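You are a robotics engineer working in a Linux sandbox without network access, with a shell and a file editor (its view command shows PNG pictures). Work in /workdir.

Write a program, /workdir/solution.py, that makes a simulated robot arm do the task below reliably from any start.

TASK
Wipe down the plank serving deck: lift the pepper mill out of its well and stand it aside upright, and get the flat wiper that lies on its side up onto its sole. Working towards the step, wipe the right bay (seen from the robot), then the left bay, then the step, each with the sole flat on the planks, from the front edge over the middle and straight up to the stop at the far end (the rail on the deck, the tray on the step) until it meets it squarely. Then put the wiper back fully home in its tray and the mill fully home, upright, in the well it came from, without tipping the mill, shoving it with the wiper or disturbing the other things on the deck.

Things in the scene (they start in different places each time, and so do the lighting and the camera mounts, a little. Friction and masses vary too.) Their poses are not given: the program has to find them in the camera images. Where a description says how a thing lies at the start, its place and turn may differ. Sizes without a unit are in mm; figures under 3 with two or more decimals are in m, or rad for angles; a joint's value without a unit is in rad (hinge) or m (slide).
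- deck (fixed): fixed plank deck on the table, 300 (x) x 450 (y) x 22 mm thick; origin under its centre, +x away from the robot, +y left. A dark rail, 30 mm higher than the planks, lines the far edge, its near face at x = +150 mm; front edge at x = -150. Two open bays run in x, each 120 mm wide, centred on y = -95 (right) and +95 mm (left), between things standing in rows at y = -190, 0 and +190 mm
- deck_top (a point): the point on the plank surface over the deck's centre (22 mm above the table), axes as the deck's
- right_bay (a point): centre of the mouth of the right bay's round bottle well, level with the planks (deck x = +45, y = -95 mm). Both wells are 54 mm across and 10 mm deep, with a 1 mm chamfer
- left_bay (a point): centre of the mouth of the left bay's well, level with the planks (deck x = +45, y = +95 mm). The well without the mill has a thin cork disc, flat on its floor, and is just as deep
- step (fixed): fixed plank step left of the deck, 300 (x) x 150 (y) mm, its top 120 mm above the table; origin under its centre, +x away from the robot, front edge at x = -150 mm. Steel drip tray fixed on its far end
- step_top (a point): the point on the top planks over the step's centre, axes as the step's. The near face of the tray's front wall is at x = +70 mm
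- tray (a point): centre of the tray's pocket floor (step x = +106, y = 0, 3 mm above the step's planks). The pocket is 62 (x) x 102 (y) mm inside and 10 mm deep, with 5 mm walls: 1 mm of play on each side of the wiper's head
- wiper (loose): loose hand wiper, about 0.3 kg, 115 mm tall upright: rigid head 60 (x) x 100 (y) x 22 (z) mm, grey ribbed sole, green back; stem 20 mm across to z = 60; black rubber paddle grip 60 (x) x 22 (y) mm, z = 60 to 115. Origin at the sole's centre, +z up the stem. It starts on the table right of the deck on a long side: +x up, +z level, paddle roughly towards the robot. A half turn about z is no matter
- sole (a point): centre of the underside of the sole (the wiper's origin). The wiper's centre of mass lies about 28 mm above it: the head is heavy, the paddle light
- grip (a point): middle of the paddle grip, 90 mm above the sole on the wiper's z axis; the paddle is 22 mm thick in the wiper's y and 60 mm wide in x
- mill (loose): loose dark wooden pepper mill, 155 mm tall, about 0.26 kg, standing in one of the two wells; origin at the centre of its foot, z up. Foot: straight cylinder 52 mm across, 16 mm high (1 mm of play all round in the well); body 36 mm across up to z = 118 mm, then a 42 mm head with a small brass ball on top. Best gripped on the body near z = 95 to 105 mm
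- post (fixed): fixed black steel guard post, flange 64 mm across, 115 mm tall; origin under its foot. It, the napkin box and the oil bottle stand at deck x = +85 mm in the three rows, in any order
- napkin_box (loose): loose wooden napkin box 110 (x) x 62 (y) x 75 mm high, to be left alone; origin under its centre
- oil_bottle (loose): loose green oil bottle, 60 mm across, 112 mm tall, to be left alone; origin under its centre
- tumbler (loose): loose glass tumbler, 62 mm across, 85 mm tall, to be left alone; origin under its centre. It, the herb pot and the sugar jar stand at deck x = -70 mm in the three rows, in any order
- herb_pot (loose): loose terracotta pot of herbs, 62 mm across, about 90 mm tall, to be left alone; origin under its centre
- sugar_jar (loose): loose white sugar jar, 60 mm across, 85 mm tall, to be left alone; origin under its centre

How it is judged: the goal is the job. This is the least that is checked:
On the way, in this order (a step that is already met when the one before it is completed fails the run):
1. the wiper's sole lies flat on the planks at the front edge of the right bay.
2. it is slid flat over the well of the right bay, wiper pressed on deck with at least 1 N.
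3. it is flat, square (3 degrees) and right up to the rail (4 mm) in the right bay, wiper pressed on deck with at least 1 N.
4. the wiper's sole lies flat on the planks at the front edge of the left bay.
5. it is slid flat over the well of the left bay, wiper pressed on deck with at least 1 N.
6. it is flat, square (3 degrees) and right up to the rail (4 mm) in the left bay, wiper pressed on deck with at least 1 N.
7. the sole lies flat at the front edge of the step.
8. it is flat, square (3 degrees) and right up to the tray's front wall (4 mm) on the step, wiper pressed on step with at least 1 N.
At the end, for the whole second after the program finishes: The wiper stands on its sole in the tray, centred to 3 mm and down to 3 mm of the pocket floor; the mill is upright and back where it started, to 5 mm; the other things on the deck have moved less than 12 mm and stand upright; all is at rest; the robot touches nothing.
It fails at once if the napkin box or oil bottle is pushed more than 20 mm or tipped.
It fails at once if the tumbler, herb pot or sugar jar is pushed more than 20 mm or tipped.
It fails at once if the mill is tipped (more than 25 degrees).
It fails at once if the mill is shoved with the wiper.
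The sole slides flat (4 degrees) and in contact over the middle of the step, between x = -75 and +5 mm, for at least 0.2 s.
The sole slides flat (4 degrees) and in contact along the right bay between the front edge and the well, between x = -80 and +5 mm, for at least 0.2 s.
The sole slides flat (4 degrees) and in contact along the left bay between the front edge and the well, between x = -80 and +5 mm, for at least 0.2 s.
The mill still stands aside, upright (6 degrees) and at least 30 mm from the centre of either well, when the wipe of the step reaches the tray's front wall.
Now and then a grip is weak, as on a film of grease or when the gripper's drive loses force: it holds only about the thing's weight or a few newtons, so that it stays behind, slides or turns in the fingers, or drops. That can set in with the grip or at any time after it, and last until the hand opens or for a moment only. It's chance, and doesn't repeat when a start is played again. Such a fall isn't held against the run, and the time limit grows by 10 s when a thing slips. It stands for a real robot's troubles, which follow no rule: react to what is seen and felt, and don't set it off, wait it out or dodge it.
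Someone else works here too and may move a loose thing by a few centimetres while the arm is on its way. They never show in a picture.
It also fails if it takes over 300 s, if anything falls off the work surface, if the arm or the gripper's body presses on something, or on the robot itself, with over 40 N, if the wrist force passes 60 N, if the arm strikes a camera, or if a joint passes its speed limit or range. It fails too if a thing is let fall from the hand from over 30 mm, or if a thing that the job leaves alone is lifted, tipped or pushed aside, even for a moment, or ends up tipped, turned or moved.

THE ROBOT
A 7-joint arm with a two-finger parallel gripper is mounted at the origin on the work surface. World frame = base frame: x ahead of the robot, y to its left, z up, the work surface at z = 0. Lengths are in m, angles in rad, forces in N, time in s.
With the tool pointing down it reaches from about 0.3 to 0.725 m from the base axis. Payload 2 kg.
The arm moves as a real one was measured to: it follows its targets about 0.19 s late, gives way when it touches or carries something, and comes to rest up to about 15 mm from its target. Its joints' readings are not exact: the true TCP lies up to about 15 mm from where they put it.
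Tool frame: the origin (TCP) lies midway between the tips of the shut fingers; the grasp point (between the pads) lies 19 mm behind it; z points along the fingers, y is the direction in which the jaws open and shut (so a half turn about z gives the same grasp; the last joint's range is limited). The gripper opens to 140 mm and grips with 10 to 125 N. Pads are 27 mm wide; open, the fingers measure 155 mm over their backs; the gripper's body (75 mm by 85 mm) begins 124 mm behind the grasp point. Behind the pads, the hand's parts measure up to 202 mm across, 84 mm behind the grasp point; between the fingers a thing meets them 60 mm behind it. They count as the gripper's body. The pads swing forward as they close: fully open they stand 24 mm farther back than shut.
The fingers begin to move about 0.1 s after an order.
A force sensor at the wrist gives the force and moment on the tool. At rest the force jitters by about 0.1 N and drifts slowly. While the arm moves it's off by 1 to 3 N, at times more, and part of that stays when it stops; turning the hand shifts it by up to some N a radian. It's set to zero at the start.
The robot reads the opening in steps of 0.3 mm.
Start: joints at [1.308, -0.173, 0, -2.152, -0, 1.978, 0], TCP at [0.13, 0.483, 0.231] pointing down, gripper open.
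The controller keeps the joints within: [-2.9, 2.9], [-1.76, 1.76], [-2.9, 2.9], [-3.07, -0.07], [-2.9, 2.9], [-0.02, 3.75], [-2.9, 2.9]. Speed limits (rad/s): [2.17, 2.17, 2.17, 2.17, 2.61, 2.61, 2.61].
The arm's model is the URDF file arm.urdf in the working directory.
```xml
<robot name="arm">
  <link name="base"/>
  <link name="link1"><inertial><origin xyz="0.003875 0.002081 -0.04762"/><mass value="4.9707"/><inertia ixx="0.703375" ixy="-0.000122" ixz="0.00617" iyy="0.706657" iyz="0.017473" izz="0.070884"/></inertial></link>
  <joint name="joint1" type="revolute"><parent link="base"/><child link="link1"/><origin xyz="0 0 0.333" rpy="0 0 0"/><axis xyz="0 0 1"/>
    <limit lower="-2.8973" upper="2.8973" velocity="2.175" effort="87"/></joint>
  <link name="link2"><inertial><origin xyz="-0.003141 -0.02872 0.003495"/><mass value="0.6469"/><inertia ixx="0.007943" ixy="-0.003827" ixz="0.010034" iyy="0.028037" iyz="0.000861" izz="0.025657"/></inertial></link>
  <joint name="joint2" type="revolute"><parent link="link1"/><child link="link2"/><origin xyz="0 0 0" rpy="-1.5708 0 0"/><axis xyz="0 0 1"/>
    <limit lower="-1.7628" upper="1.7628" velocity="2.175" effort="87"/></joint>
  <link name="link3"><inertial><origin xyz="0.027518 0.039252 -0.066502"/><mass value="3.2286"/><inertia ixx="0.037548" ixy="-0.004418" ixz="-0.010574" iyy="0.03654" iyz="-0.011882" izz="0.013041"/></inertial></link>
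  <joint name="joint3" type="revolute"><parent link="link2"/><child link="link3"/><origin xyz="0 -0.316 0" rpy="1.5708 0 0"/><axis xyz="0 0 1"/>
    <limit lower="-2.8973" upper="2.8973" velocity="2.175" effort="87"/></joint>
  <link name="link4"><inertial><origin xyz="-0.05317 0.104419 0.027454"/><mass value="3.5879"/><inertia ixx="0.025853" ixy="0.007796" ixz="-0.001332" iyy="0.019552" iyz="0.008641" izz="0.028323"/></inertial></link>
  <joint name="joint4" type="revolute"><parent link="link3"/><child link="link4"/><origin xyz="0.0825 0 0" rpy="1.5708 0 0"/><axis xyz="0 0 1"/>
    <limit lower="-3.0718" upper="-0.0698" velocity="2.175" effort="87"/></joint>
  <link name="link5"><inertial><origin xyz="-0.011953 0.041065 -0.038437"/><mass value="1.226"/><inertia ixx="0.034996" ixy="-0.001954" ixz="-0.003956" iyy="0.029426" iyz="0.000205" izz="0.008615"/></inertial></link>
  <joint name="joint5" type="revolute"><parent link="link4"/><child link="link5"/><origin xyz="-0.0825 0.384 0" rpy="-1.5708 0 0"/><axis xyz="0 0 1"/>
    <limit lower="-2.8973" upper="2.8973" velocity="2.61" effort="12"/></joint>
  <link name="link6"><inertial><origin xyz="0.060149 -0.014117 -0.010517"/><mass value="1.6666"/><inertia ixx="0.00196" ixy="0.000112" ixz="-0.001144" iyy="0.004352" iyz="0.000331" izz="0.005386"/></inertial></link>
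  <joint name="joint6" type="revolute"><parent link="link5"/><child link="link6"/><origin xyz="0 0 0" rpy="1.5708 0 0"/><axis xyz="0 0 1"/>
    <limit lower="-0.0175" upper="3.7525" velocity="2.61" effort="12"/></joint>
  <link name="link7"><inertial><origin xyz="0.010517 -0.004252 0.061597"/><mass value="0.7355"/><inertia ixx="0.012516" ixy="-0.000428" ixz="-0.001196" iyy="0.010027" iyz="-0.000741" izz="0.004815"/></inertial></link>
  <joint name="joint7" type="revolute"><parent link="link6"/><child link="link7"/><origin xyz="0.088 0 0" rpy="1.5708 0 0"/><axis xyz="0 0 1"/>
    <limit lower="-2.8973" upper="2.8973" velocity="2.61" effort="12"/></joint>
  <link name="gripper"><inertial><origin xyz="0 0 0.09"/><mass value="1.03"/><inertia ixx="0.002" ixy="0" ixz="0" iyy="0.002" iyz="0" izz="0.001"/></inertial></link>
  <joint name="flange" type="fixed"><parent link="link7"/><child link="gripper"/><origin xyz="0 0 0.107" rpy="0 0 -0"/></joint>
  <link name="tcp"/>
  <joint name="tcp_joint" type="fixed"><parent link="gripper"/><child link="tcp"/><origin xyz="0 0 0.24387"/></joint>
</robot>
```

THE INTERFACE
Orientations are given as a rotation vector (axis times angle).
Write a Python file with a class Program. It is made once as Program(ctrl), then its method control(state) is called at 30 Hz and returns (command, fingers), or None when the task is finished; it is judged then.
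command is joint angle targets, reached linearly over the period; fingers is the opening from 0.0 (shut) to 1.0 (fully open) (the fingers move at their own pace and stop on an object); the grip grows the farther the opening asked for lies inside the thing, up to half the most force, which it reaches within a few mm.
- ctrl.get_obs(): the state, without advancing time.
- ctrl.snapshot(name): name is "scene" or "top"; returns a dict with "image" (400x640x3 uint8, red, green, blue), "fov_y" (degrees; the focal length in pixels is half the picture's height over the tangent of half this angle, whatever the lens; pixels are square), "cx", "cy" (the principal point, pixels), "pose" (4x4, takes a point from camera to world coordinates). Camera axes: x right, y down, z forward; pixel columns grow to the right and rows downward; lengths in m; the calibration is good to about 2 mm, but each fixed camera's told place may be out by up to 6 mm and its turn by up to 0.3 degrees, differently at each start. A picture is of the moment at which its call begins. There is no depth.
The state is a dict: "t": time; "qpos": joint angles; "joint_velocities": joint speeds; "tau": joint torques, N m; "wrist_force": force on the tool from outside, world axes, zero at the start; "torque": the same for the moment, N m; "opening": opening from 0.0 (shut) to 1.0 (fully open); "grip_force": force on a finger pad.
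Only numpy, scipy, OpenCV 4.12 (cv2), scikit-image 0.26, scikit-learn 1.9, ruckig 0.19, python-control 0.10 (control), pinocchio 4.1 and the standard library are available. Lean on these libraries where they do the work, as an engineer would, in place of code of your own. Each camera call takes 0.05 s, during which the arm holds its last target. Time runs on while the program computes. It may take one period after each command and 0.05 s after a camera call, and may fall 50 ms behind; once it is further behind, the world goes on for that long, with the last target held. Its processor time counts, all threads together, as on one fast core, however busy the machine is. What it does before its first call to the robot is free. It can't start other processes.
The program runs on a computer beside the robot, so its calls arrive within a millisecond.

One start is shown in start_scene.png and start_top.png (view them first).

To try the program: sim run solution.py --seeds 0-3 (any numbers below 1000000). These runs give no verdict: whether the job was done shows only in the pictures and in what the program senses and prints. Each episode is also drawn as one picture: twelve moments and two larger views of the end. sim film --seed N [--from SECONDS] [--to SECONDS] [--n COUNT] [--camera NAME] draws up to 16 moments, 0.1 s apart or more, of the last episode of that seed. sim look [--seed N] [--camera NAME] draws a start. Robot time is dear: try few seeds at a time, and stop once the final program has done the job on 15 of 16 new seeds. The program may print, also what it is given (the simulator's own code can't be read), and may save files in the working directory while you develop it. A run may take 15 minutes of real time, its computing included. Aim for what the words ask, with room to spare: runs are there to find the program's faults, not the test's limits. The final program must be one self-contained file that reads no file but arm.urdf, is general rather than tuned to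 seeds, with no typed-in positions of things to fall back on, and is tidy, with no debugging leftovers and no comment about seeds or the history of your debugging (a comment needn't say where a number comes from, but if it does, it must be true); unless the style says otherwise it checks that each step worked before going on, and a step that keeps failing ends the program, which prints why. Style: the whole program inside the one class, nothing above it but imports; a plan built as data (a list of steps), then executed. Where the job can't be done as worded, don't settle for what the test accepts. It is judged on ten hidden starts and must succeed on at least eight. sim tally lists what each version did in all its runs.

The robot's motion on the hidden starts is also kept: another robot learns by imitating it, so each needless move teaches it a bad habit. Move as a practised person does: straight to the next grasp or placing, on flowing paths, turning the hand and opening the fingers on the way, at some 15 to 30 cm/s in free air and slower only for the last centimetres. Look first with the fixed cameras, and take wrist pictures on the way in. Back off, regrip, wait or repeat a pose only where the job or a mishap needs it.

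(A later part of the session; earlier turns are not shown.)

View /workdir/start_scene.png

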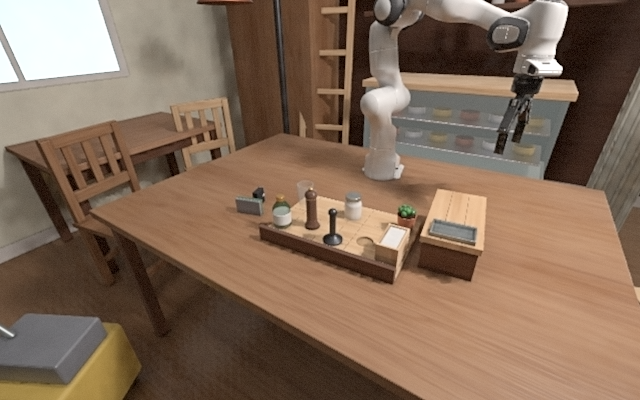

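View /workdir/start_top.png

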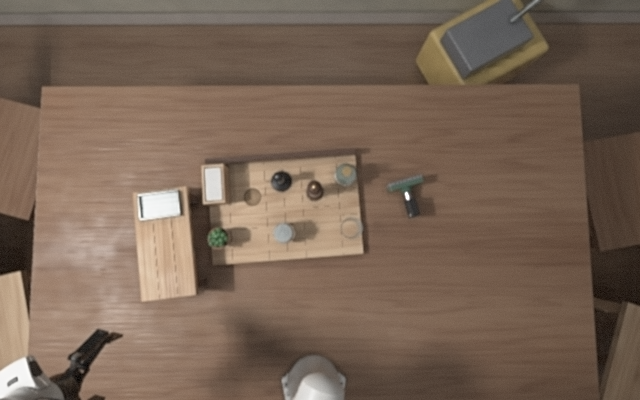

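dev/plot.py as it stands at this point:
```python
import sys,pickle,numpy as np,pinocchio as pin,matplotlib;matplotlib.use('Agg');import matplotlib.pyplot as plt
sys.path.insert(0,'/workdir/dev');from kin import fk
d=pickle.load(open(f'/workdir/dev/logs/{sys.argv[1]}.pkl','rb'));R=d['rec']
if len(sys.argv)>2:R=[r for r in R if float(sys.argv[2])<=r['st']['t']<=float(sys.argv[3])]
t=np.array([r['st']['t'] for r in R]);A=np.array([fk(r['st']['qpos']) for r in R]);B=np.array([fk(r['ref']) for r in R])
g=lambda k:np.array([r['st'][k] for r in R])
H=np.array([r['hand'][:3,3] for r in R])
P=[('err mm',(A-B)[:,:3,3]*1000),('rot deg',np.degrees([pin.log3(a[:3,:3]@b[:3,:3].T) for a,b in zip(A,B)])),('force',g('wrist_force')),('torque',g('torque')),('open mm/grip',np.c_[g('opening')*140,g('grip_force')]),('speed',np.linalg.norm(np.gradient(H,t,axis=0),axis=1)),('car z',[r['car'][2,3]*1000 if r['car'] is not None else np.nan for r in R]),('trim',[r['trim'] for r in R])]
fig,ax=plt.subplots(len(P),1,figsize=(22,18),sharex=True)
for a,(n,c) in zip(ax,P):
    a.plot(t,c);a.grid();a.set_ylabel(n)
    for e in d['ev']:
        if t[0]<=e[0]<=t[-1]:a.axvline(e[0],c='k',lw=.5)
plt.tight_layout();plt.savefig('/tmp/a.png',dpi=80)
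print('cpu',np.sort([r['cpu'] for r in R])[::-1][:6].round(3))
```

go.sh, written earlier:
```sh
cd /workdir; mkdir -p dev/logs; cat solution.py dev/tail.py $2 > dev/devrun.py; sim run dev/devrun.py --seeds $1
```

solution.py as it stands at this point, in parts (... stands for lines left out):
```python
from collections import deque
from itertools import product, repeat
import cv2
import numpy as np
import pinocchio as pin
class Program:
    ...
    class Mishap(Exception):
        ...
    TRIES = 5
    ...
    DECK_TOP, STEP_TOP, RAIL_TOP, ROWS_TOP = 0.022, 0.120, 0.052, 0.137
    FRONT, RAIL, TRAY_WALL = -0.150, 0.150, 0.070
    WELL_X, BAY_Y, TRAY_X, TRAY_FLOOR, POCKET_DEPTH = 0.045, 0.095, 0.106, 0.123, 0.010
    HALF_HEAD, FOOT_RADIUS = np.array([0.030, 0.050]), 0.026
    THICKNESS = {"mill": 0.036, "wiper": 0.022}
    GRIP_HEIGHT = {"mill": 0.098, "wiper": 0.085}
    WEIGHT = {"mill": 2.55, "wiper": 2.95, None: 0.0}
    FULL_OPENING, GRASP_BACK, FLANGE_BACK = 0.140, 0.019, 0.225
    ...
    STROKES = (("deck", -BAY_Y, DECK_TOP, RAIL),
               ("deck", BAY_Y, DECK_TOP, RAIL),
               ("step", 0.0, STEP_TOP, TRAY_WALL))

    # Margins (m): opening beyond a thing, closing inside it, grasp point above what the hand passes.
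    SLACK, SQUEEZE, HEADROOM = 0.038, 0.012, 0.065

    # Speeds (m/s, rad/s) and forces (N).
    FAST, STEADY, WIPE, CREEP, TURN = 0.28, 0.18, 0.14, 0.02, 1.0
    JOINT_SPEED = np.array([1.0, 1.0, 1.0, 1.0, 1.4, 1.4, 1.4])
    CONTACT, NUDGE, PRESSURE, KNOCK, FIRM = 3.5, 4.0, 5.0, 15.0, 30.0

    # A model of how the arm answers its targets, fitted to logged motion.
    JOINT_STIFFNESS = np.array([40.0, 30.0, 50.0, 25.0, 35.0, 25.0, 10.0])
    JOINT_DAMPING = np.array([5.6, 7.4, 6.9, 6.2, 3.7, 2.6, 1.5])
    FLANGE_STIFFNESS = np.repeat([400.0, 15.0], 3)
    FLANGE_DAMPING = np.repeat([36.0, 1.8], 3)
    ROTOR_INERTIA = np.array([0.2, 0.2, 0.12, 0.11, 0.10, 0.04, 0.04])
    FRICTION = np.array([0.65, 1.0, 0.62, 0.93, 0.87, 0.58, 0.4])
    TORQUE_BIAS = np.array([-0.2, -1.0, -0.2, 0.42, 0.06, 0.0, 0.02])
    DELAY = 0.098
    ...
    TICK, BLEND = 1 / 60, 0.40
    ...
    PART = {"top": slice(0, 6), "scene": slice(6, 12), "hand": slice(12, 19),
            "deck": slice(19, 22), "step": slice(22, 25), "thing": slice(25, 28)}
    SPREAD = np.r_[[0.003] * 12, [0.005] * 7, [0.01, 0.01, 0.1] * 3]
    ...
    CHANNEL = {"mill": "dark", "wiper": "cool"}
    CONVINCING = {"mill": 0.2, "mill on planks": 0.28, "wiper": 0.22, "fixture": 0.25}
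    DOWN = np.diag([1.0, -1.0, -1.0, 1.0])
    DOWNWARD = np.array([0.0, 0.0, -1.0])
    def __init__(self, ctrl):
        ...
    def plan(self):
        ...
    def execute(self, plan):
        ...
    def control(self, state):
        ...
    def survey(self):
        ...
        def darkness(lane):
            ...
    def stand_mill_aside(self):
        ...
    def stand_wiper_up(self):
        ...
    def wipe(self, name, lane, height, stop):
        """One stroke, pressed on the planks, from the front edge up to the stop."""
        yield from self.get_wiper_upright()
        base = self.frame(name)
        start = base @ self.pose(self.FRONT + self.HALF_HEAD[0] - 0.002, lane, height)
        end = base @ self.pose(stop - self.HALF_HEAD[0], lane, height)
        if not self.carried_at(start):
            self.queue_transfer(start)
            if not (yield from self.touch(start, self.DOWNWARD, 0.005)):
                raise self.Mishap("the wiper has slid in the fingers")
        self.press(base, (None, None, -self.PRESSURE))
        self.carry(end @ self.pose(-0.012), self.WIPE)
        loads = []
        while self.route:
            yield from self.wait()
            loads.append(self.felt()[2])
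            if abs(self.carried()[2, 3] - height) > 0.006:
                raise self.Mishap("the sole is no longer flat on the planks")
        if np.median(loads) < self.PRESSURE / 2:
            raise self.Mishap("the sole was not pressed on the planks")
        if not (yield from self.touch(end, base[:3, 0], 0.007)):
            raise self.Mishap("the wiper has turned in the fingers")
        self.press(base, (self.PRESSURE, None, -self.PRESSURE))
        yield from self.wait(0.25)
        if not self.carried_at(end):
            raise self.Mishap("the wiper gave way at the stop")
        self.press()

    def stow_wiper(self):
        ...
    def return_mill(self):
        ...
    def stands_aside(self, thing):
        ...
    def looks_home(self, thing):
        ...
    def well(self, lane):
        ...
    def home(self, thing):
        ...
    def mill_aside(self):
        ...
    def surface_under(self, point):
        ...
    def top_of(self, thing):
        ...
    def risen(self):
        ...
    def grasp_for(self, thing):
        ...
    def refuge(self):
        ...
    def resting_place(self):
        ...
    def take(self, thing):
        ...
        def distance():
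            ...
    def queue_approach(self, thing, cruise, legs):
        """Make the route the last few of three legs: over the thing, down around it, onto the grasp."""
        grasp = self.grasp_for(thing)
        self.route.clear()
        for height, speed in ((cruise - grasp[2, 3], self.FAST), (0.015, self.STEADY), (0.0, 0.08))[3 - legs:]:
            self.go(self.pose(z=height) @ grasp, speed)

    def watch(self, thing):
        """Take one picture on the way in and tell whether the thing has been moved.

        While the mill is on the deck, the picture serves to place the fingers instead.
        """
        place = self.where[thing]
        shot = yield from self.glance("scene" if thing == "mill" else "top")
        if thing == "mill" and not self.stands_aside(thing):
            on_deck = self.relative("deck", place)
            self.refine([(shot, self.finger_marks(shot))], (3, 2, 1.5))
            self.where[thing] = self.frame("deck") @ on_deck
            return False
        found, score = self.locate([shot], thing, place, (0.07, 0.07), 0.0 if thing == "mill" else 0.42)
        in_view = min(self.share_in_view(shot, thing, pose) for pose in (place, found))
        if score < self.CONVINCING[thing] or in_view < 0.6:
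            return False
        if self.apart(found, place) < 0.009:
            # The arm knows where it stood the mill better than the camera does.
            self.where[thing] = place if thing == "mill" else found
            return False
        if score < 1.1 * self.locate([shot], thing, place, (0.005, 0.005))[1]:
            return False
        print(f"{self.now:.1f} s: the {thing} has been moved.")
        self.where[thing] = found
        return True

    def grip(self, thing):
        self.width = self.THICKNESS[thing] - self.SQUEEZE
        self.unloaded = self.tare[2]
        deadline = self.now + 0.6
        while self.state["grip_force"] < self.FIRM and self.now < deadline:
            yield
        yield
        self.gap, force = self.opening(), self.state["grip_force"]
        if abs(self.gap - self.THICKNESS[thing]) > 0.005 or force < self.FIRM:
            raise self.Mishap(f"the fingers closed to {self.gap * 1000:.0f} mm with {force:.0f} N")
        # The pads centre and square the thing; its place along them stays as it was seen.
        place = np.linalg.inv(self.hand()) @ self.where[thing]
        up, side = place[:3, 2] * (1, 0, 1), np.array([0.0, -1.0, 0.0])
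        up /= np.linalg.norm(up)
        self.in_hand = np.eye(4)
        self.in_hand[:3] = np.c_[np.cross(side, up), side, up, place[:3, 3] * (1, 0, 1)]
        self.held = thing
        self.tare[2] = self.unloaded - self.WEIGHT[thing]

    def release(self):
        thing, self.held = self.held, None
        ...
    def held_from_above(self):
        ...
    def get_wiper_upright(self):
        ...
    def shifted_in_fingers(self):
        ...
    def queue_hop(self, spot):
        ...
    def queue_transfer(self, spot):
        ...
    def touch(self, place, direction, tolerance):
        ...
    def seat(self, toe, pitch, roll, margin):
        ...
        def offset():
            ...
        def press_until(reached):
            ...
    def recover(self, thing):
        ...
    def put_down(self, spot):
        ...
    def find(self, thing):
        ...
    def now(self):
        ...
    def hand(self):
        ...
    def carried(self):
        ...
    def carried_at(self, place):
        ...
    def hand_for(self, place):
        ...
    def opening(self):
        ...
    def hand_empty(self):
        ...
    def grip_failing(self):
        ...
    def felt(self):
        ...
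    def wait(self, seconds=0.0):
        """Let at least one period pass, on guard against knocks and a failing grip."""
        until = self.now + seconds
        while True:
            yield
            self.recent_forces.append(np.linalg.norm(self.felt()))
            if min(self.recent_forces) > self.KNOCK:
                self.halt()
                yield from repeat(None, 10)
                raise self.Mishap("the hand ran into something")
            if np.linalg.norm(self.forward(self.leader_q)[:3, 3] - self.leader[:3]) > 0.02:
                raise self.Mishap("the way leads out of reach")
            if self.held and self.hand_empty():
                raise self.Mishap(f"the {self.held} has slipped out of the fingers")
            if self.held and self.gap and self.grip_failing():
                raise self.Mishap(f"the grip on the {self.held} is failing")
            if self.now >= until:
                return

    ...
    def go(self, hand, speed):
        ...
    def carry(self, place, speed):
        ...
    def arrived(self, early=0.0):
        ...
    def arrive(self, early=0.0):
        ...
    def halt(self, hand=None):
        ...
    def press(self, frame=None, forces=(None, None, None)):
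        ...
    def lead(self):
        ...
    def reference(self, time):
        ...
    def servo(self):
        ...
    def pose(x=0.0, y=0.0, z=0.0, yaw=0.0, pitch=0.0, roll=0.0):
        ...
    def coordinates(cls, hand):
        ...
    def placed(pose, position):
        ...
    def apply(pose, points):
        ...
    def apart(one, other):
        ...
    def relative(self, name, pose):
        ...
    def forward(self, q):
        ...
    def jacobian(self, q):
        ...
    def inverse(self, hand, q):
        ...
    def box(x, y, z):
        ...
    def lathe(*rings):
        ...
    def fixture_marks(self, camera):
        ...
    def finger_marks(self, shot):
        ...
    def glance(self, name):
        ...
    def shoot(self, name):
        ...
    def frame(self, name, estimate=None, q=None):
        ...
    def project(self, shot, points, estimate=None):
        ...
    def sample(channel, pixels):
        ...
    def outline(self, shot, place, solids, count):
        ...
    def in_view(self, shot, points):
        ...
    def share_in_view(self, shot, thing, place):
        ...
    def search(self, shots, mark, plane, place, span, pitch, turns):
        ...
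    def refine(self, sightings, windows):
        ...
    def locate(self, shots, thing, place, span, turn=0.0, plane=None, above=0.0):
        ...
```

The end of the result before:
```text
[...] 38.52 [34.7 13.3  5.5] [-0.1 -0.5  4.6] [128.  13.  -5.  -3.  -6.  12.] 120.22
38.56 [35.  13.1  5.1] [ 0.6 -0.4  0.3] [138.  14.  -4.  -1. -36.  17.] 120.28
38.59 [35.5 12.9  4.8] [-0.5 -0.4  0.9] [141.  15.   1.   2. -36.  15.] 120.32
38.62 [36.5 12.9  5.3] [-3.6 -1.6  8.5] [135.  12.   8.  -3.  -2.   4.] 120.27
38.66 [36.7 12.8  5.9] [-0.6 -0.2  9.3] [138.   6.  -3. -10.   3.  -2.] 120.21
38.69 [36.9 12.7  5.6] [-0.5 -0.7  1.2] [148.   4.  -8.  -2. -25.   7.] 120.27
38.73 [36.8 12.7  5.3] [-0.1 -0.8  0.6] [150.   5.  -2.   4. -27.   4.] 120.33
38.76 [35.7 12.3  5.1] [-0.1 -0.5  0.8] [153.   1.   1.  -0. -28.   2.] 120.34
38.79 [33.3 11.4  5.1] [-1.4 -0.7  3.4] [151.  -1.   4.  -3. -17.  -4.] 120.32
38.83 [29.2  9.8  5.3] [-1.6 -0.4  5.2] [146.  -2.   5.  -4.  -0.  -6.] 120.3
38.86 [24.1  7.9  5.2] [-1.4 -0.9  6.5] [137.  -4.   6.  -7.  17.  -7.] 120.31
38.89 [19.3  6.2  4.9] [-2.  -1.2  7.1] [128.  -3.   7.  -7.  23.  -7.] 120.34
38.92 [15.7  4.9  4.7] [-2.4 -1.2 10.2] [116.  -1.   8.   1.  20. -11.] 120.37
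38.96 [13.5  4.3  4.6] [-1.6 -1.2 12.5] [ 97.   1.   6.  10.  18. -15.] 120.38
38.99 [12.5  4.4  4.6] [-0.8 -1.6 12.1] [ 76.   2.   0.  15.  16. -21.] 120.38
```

```bash
cd /workdir && sed -i 's/^CASES=.*/CASES=[(2.5,0,5),(-2.5,0,5),(0,2,5),(0,-2,5),(0,0,8)]/' dev/fg.py && sed -i 's/^    base=None/    base=None;CREEP=0.03/' dev/fg.py && bash dev/go.sh 8 dev/fg.py; cat > dev/fh.py <<'E'

_L=Program
class Program(_L):
    def plan(s):
        P=super().plan();return P[:2]+[("away",None,s.away,(),None)]
    def away(s):
        s.go(s.risen(),s.FAST);s.go(s.pose(z=0.2)@s.home('wiper')@s.DOWN,s.FAST);yield from s.arrive()
        s.shoot('top');s.shoot('scene')
E
bash dev/go.sh 114 dev/fh.py
```

```text
seed 8: ran (31.17 s, 0.27 s of it while the program computed)
  peaks (forces smoothed over 0.04 s; joint_speed as a share of its limit): {'wrist_N': 10.28, 'joint_speed': 0.58}
  printed:
    2.5 0 5 rough 0.5 min 3.8
    -2.5 0 5 rough 0.3 min 4.1
    0 2 5 rough 0.3 min 3.1
    0 -2 5 rough 0.3 min 3.5
    0 0 8 rough 1.4 min 3.5
    Done after 29.8 s.
    r444_-12 -0.5 +1.3 +0.5 -0.2 -1.0 +0.6 +0.5 -0.2 -0.1 -1.4 +0.2 | min grip 60.7
seed 8 drawn, picture: /workdir/pics/film_72_8.png
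1 run
seed 114: ran (11.42 s, 0.24 s of it while the program computed)
  peaks (forces smoothed over 0.04 s; joint_speed as a share of its limit): {'wrist_N': 5.0, 'joint_speed': 0.37}
  printed:
    Done after 10.1 s.
    r503_-96 +1.1 | min grip 61.3
seed 114 drawn, picture: /workdir/pics/film_73_114.png
1 run
```

```bash
cd /workdir && python dev/plot.py r444_-12 12 30; python - <<'E'
import sys,pickle,numpy as np,pinocchio as pin
sys.path.insert(0,'/workdir');from solution import Program
g=Program(None)
for n in('chatter','r444_-12','r440_-30','r446_-82'):
    d=pickle.load(open(f'dev/logs/{n}.pkl','rb'));g.anchor,g.estimate=d['anchor'],d['est']
    S=[r for r in d['rec'] if r['held']=='wiper' and r['soft'] and r['car'][2,3]>0.1];r=S[20]
    ih=np.linalg.inv(r['hand'])@r['car'];print(n,(ih[:3,3]*1e3).round(1),ih[:3,2].round(3),r['st']['qpos'].round(2),round(r['st']['opening']*140,1))
E
```

View /tmp/a.png

```text
cpu [0.001 0.001 0.001 0.001 0.001 0.001]
chatter [ 3.4  0.  86. ] [-0.065  0.    -0.998] [ 0.66 -0.27  0.07 -2.35  0.06  2.04  0.65] 20.8
r444_-12 [ 5.2  0.  87.9] [-0.105  0.    -0.994] [ 0.54 -0.24  0.16 -2.3   0.11  1.99  0.61] 20.5
r440_-30 [ 8.4  0.  85.3] [-0.07   0.    -0.998] [ 0.62 -0.34  0.09 -2.42  0.08  2.03  0.62] 20.8
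r446_-82 [ 4.1 -0.  84.6] [-0.064  0.    -0.998] [ 0.5  -0.46  0.1  -2.52  0.08  2.02  0.47] 20.8
```

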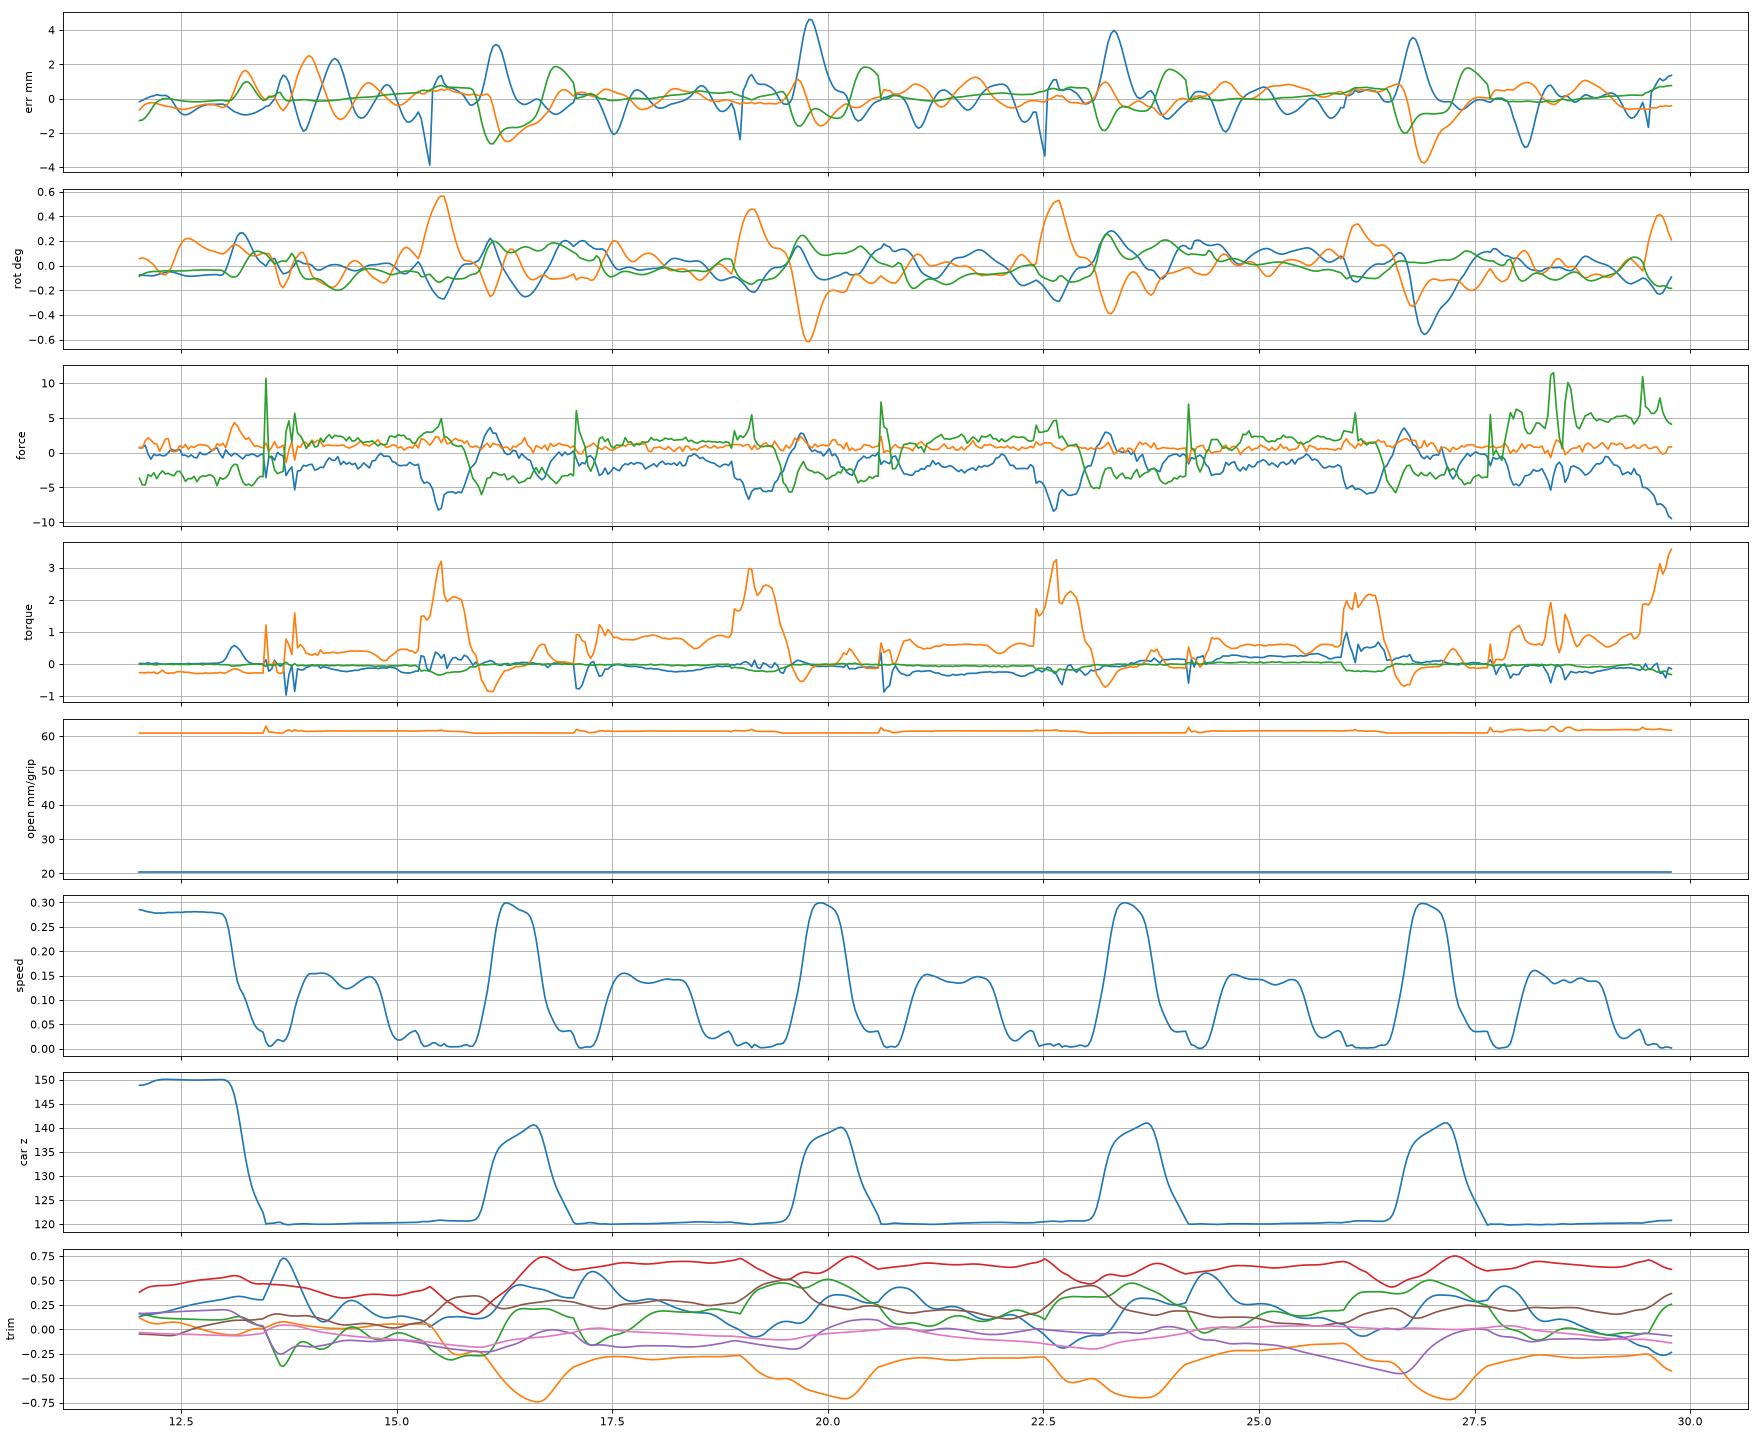

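```bash
cd /workdir && cat > dev/edit5.py <<'E'
s=open('solution.py').read()
def rep(a,b):
    global s
    assert s.count(a)==1,(s.count(a),a)
    s=s.replace(a,b)
rep('CONTACT, NUDGE, PRESSURE, KNOCK, FIRM = 3.5, 4.0, 5.0, 15.0, 30.0','CONTACT, NUDGE, PRESSURE, SCRUB, KNOCK, FIRM = 3.5, 4.0, 5.0, 9.0, 15.0, 30.0')
rep('self.press(base, (None, None, -self.PRESSURE))','self.press(base, (None, None, -self.SCRUB))')
rep('''        if np.median(loads) < self.PRESSURE / 2:
''','''        if np.median(loads) < self.SCRUB / 2:
''')
rep('self.recent_forces.append(np.linalg.norm(self.felt()))','self.recent_forces.append(np.linalg.norm(self.felt() + self.push_now))')
rep(s[s.index('    def watch(self'):s.index('    def grip(self')],'''    def watch(self, thing):
        """Take a picture on the way in and tell whether the thing has been moved.

        While the mill is on the deck, the picture serves to place the fingers instead.
        """
        shot = yield from self.glance("scene" if thing == "mill" else "top")
        if thing == "mill" and not self.stands_aside(thing):
            on_deck = self.relative("deck", self.where[thing])
            self.refine([(shot, self.finger_marks(shot))], (3, 2, 1.5))
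            self.where[thing] = self.frame("deck") @ on_deck
            return False
        found, moved = self.sight([shot], thing)
        if moved and thing == "mill":
            # From the side the post can pass for the mill, so the view from above has its say too.
            above = yield from self.glance("top")
            if self.share_in_view(above, thing, self.where[thing]) > 0.6:
                found, moved = self.sight([shot, above], thing)
        if moved:
            print(f"{self.now:.1f} s: the {thing} has been moved.")
        # The arm knows where it stood the mill better than the cameras do.
        if moved or thing == "wiper":
            self.where[thing] = found
        return moved

    def sight(self, shots, thing):
        """Where a thing on the table is now, and whether that is clearly not where it was."""
        place = self.where[thing]
        if thing == "mill":
            y = self.relative("deck", place)[1, 3]
            behind_rail = self.frame("deck") @ self.pose(self.RAIL + 0.093, y)
            found, score = self.locate(shots, thing, behind_rail, (0.055, 0.065))
        else:
            found, score = self.locate(shots, thing, place, (0.07, 0.07), 0.42)
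        in_view = min(self.share_in_view(shots[0], thing, pose) for pose in (place, found))
        if score < self.CONVINCING[thing] or in_view < 0.6:
            return place, False
        if self.apart(found, place) < 0.009:
            return found, False
        moved = score > 1.1 * self.locate(shots, thing, place, (0.005, 0.005))[1]
        return (found if moved else place), moved

''')
open('solution.py','w').write(s)
E
python dev/edit5.py; cat > dev/t20.py <<'E'
import sys,pickle,numpy as np,glob,os
sys.path.insert(0,'/workdir');from solution import Program
class C:
    def get_obs(s):return s.p['st']
    def snapshot(s,n):return s.p['shot']
for f in sorted(glob.glob('dev/logs/r*.pkl')):
    d=pickle.load(open(f,'rb'));P=d['pics'];c=C();g=Program(c);S={'top':[],'scene':[]}
    for p in P:
        if p['st']['t']<6 or p.get('held')=='mill' or 'mill' not in p.get('where',{}):continue
        g.estimate,g.covariance,g.anchor=p['est'],p['cov'],dict(p['anchor']);w=p['where']['mill'];x,y,_=g.relative('deck',w)[:3,3]
        if abs(x-0.218)>0.012 or abs(abs(y)-0.095)>0.005:continue
        c.p=p;sh=g.shoot(p['name']);S[p['name']].append((sh,g.share_in_view(sh,'mill',w)));W=w
    if not S['scene'] or not S['top']:continue
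    top=[s for s,v in S['top'] if v>0.9];sc=[s for s,v in S['scene']]
    if not top:continue
    top=top[0];g.where={'mill':W}
    false=sum(g.sight([s],'mill')[1] for s in sc);false2=sum(g.sight([s,top],'mill')[1] for s in sc)
    good=[s for s,v in S['scene'] if v>0.9][0];hit=[];err=[]
    for a in np.arange(8)*np.pi/4:
        g.where={'mill':g.pose(0.025*np.cos(a),0.025*np.sin(a))@W};f1,m1=g.sight([good],'mill');f2,m2=g.sight([good,top],'mill');hit.append(int(m1 and m2));err.append(g.apart(f2,W)*1e3 if m2 else 0)
    y=g.relative('deck',W)[1,3];old=g.locate([good],'mill',W,(0.07,0.07));own=g.locate([good],'mill',W,(0.005,0.005))[1]
    print(os.path.basename(f),'n',len(sc),'false',false,false2,'hits',sum(hit),'err %.1f'%max(err),'| old search',(g.relative('deck',old[0])[:2,3]*1e3).round(),'%.2f own %.2f'%(old[1],own))
E
OMP_NUM_THREADS=1 python dev/t20.py
```

```bash
cd /workdir && sed -i 's/^CASES=.*/CASES=[(0,0,9),(0.15,0,9),(-0.15,0,9),(0,0.15,9),(0,-0.15,9)]/; s/;CREEP=0.03//; s/s.PRESSURE=force/s.SCRUB=force/' dev/fg.py && bash dev/go.sh 8 dev/fg.py; python dev/plot.py r444_-12 12 33
```

View /tmp/a.png

```text
r438_32.pkl n 2 false 0 0 hits 8 err 1.5 | old search [216. -94.] 0.43 own 0.43
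r439_-82.pkl n 5 false 0 0 hits 8 err 1.4 | old search [218.  95.] 0.35 own 0.35
r440_-30.pkl n 6 false 0 0 hits 8 err 0.4 | old search [217. -95.] 0.40 own 0.40
r446_-82.pkl n 7 false 0 0 hits 8 err 0.6 | old search [219.  93.] 0.34 own 0.34
r449_24.pkl n 6 false 0 0 hits 8 err 1.5 | old search [217. -95.] 0.37 own 0.37
r455_82.pkl n 5 false 0 0 hits 8 err 0.9 | old search [216.  94.] 0.55 own 0.55
r464_126.pkl n 5 false 0 0 hits 8 err 2.5 | old search [217.  93.] 0.35 own 0.35
r476_-37.pkl n 5 false 0 0 hits 8 err 0.7 | old search [217.  95.] 0.37 own 0.37
r476_-66.pkl n 5 false 0 0 hits 8 err 0.7 | old search [220.  93.] 0.37 own 0.37
r482_81.pkl n 6 false 0 0 hits 8 err 0.1 | old search [216. -96.] 0.38 own 0.38
r483_103.pkl n 5 false 0 0 hits 8 err 1.7 | old search [217.  94.] 0.35 own 0.35
r501_-30.pkl n 5 false 0 0 hits 8 err 2.5 | old search [215.  97.] 0.43 own 0.43
r501_-31.pkl n 3 false 0 0 hits 8 err 1.9 | old search [215.  97.] 0.43 own 0.43
r503_-96.pkl n 2 false 2 0 hits 7 err 1.5 | old search [204. -57.] 0.26 own 0.20
r508_-59.pkl n 1 false 1 0 hits 0 err 0.0 | old search [170. -84.] 0.23 own 0.07
r509_-50.pkl n 5 false 0 0 hits 8 err 1.9 | old search [216.  95.] 0.34 own 0.34
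r509_-51.pkl n 31 false 0 0 hits 8 err 1.1 | old search [216.  97.] 0.29 own 0.29
r509_93.pkl n 6 false 0 0 hits 8 err 5.0 | old search [ 215. -101.] 0.49 own 0.49
r511_81.pkl n 6 false 0 0 hits 8 err 1.9 | old search [217. -95.] 0.43 own 0.43
r512_52.pkl n 6 false 0 0 hits 8 err 1.5 | old search [210.  91.] 0.30 own 0.30
r517_87.pkl n 5 false 0 0 hits 8 err 3.2 | old search [216.  92.] 0.39 own 0.39
r532_25.pkl n 6 false 0 0 hits 8 err 3.3 | old search [216. -94.] 0.42 own 0.42
r533_25.pkl n 3 false 0 0 hits 8 err 2.4 | old search [215. -94.] 0.42 own 0.42
r549_-43.pkl n 6 false 0 0 hits 8 err 1.4 | old search [217. -96.] 0.32 own 0.32
r551_20.pkl n 7 false 0 0 hits 8 err 3.1 | old search [207. -96.] 0.41 own 0.41
```

```text
seed 8: ran (33.17 s, 0.27 s of it while the program computed)
  peaks (forces smoothed over 0.04 s; joint_speed as a share of its limit): {'wrist_N': 10.66, 'joint_speed': 0.58}
  printed:
    0 0 9 rough 0.7 min 7.7
    0.15 0 9 rough 0.6 min 6.3
    -0.15 0 9 rough 0.4 min 6.8
    0 0.15 9 rough 0.3 min 8.4
    0 -0.15 9 rough 1.1 min 4.0
    Done after 31.8 s.
    r444_-12 -0.3 +0.2 +0.7 -0.1 +0.1 -0.0 -0.2 +0.1 +0.2 -0.1 -0.2 | min grip 60.7
seed 8 drawn, picture: /workdir/pics/film_74_8.png
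1 run
cpu [0.001 0.001 0.001 0.001 0.001 0.001]
```

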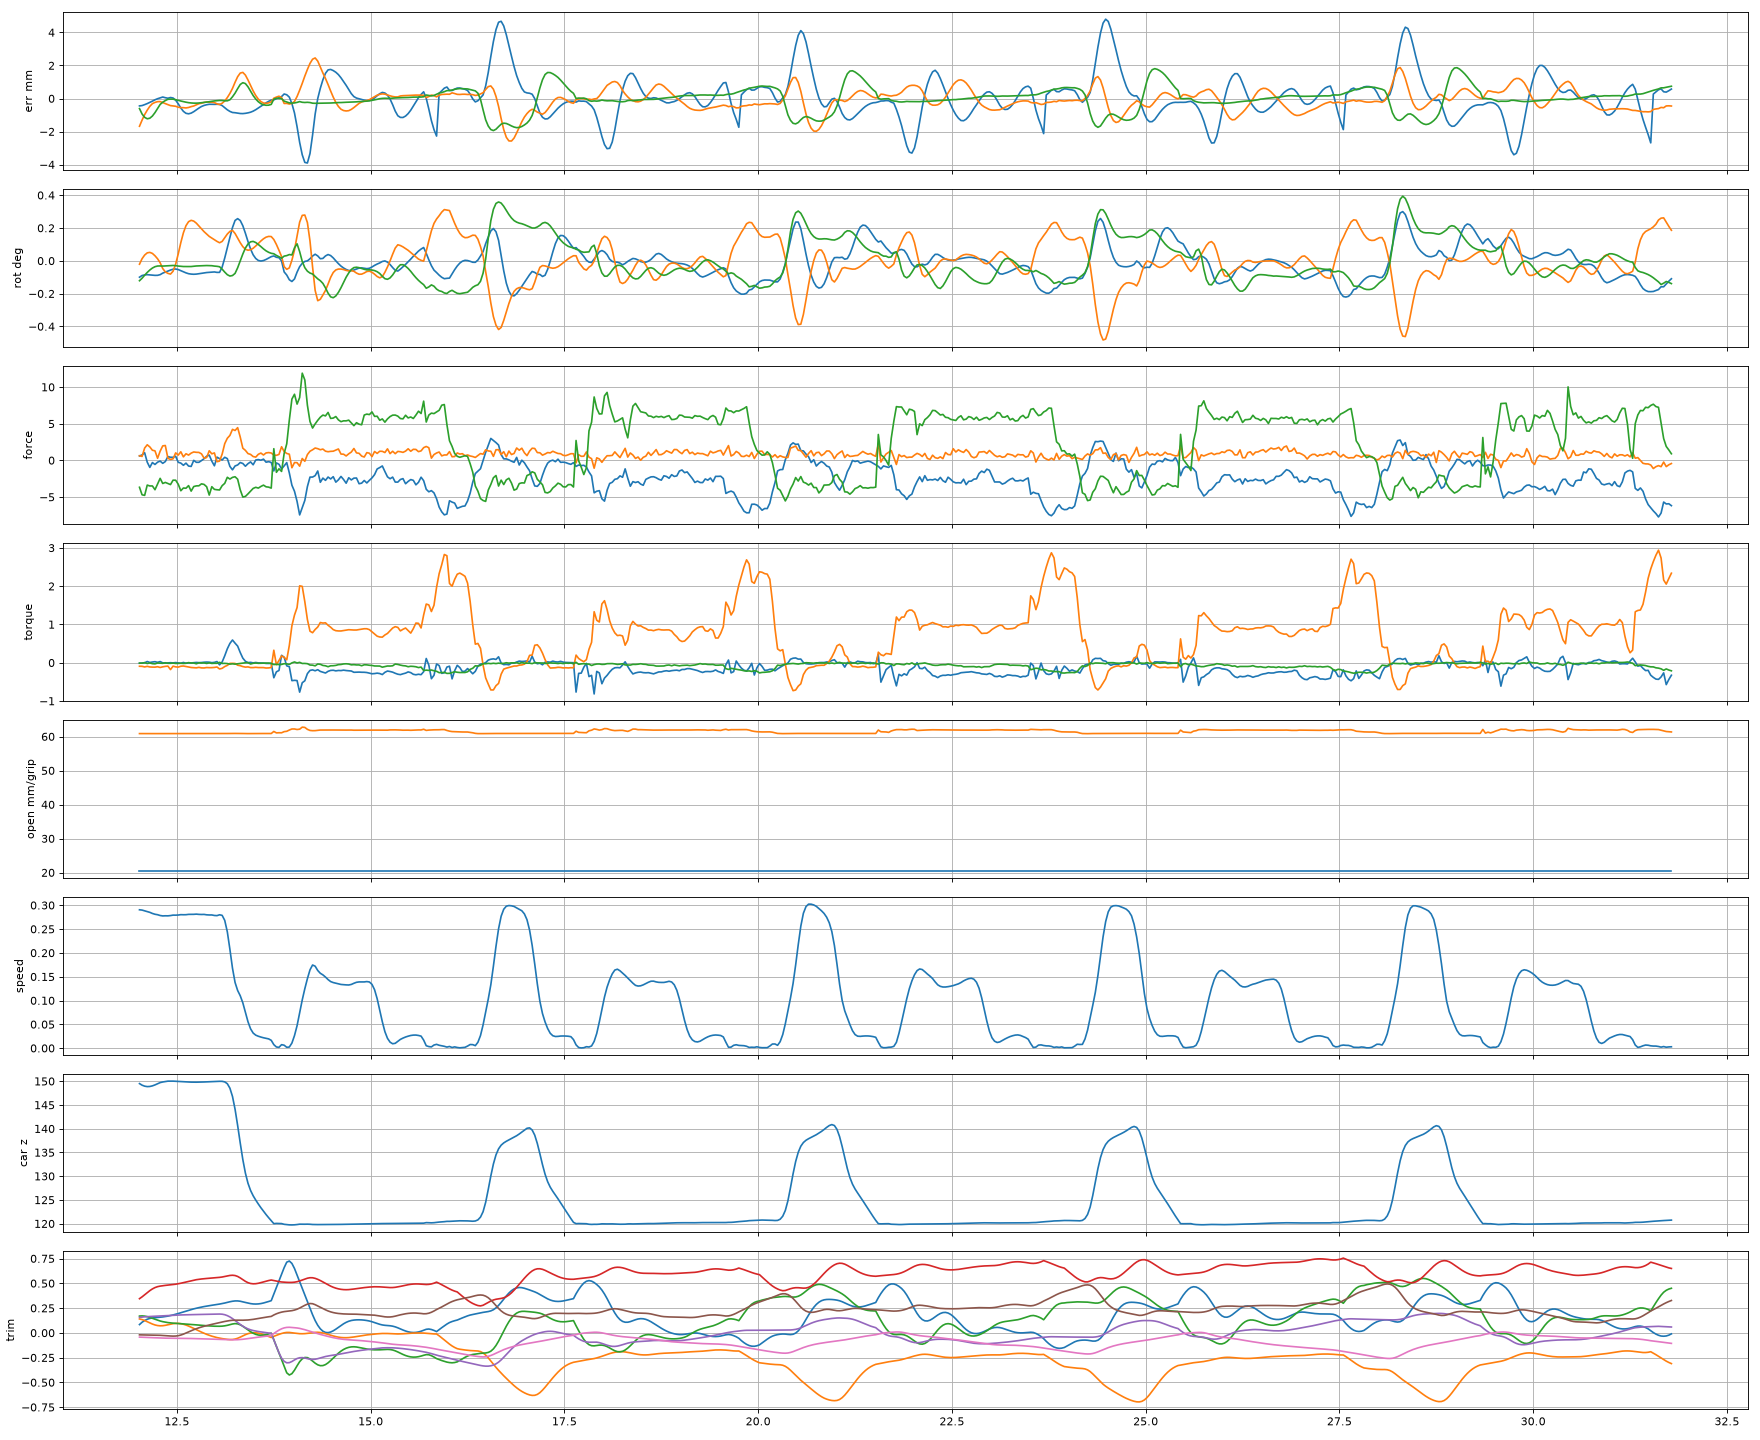

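```bash
cd /workdir && cat > dev/edit6.py <<'E'
s=open('solution.py').read()
def rep(a,b):
    global s
    assert s.count(a)==1,(s.count(a),a)
    s=s.replace(a,b)
rep(s[s.index('        found, moved = self.sight([shot], thing)'):s.index('    def grip(self')],'''        found, odds = self.sight([shot], thing)
        if thing == "mill" and odds > 1.1:
            # From the side other dark shapes can pass for the mill, so the view from above has its say too.
            above = yield from self.glance("top")
            if self.share_in_view(above, thing, self.where[thing]) > 0.6:
                found, odds = self.sight([shot, above], thing)
            elif odds < 2.0:
                return False
        moved = odds > 1.1
        if moved:
            print(f"{self.now:.1f} s: the {thing} has been moved.")
        # The arm knows where it stood the mill better than the cameras do.
        if moved or (thing == "wiper" and self.apart(found, self.where[thing]) < 0.009):
            self.where[thing] = found
        return moved

    def sight(self, shots, thing):
        """The best pose for a thing near its last known place, and how many times better than there it scores."""
        place = self.where[thing]
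        if thing == "mill":
            behind_rail = self.frame("deck") @ self.pose(self.RAIL + 0.093, self.relative("deck", place)[1, 3])
            found, score = self.locate(shots, thing, behind_rail, (0.055, 0.065))
        else:
            found, score = self.locate(shots, thing, place, (0.07, 0.07), 0.42)
        in_view = min(self.share_in_view(shots[0], thing, pose) for pose in (place, found))
        if score < self.CONVINCING[thing] or in_view < 0.6:
            return place, 1.0
        if self.apart(found, place) < 0.009:
            return found, 1.0
        return found, score / max(self.locate(shots, thing, place, (0.005, 0.005))[1], 0.01)

''')
open('solution.py','w').write(s)
E
python dev/edit6.py; awk 'length>120{print FNR": "length}' solution.py
python - <<'E'
s=open('/workdir/dev/t20.py').read()
s=s[:s.index("    false=sum(")]+'''    o1=max(g.sight([s],'mill')[1] for s in sc);o2=max(g.sight([s,top],'mill')[1] for s in sc)
    good=[s for s,v in S['scene'] if v>0.9][0];a1=[];a2=[]
    for a in np.arange(8)*np.pi/4:
        g.where={'mill':g.pose(0.03*np.cos(a),0.03*np.sin(a))@W};a1.append(g.sight([good],'mill')[1]);a2.append(g.sight([good,top],'mill')[1])
    print(os.path.basename(f),'unmoved odds %.2f %.2f'%(o1,o2),'| moved: side',np.round(sorted(a1)[:4],1),'both min %.1f'%min(a2))
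'''
open('/workdir/dev/t20.py','w').write(s)
E
OMP_NUM_THREADS=1 python dev/t20.py; sim run solution.py --seeds 114
```

```text
r438_32.pkl unmoved odds 1.00 1.00 | moved: side [1.3 1.5 1.5 1.7] both min 1.7
r439_-82.pkl unmoved odds 1.00 1.00 | moved: side [1.5 1.7 2.1 2.2] both min 1.6
r440_-30.pkl unmoved odds 1.00 1.00 | moved: side [1.2 1.5 1.7 1.9] both min 1.4
r446_-82.pkl unmoved odds 1.00 1.00 | moved: side [1.7 2.  2.5 2.5] both min 2.0
r449_24.pkl unmoved odds 1.00 1.00 | moved: side [1.1 1.4 1.5 1.6] both min 1.5
r455_82.pkl unmoved odds 1.00 1.00 | moved: side [2.6 2.7 2.8 2.9] both min 2.5
r464_126.pkl unmoved odds 1.00 1.00 | moved: side [2.6 2.6 2.8 2.9] both min 1.4
r476_-37.pkl unmoved odds 1.00 1.00 | moved: side [1.6 2.1 2.3 2.4] both min 1.8
r476_-66.pkl unmoved odds 1.00 1.00 | moved: side [1.4 1.6 1.6 1.8] both min 1.4
r482_81.pkl unmoved odds 1.00 1.00 | moved: side [1.7 1.9 1.9 2.1] both min 2.2
r483_103.pkl unmoved odds 1.00 1.00 | moved: side [2.4 2.5 2.5 2.7] both min 1.9
r501_-30.pkl unmoved odds 1.00 1.00 | moved: side [1.5 1.9 1.9 2. ] both min 1.6
r501_-31.pkl unmoved odds 1.00 1.00 | moved: side [1.5 1.9 1.9 2. ] both min 1.6
r503_-96.pkl unmoved odds 1.27 1.00 | moved: side [1.  1.1 1.2 1.2] both min 1.6
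r508_-59.pkl unmoved odds 3.49 1.00 | moved: side [1.4 1.5 1.7 1.7] both min 1.0
r509_-50.pkl unmoved odds 1.00 1.00 | moved: side [1.4 1.9 2.  2.1] both min 1.9
r509_-51.pkl unmoved odds 1.00 1.00 | moved: side [1.7 1.8 1.8 1.9] both min 2.1
r509_93.pkl unmoved odds 1.00 1.00 | moved: side [1.6 2.1 2.2 2.5] both min 1.8
r511_81.pkl unmoved odds 1.00 1.00 | moved: side [2.1 2.1 2.2 2.3] both min 2.3
r512_52.pkl unmoved odds 1.00 1.00 | moved: side [2.  2.1 2.2 2.3] both min 2.2
r517_87.pkl unmoved odds 1.00 1.00 | moved: side [1.6 1.7 1.8 1.9] both min 1.5
r532_25.pkl unmoved odds 1.00 1.00 | moved: side [1.4 1.5 1.9 2. ] both min 1.5
r533_25.pkl unmoved odds 1.00 1.00 | moved: side [1.4 1.4 1.8 1.9] both min 1.6
r549_-43.pkl unmoved odds 1.00 1.00 | moved: side [1.3 1.5 1.6 1.7] both min 1.8
r551_20.pkl unmoved odds 1.00 1.00 | moved: side [1.3 1.8 2.2 2.7] both min 1.9
seed 114: ran (42.54 s, 0.26 s of it while the program computed)
  peaks (forces smoothed over 0.04 s; joint_speed as a share of its limit): {'wrist_N': 11.8, 'joint_speed': 0.54}
  printed:
    Done after 41.2 s.
seed 114 drawn, picture: /workdir/pics/film_75_114.png
1 run
```

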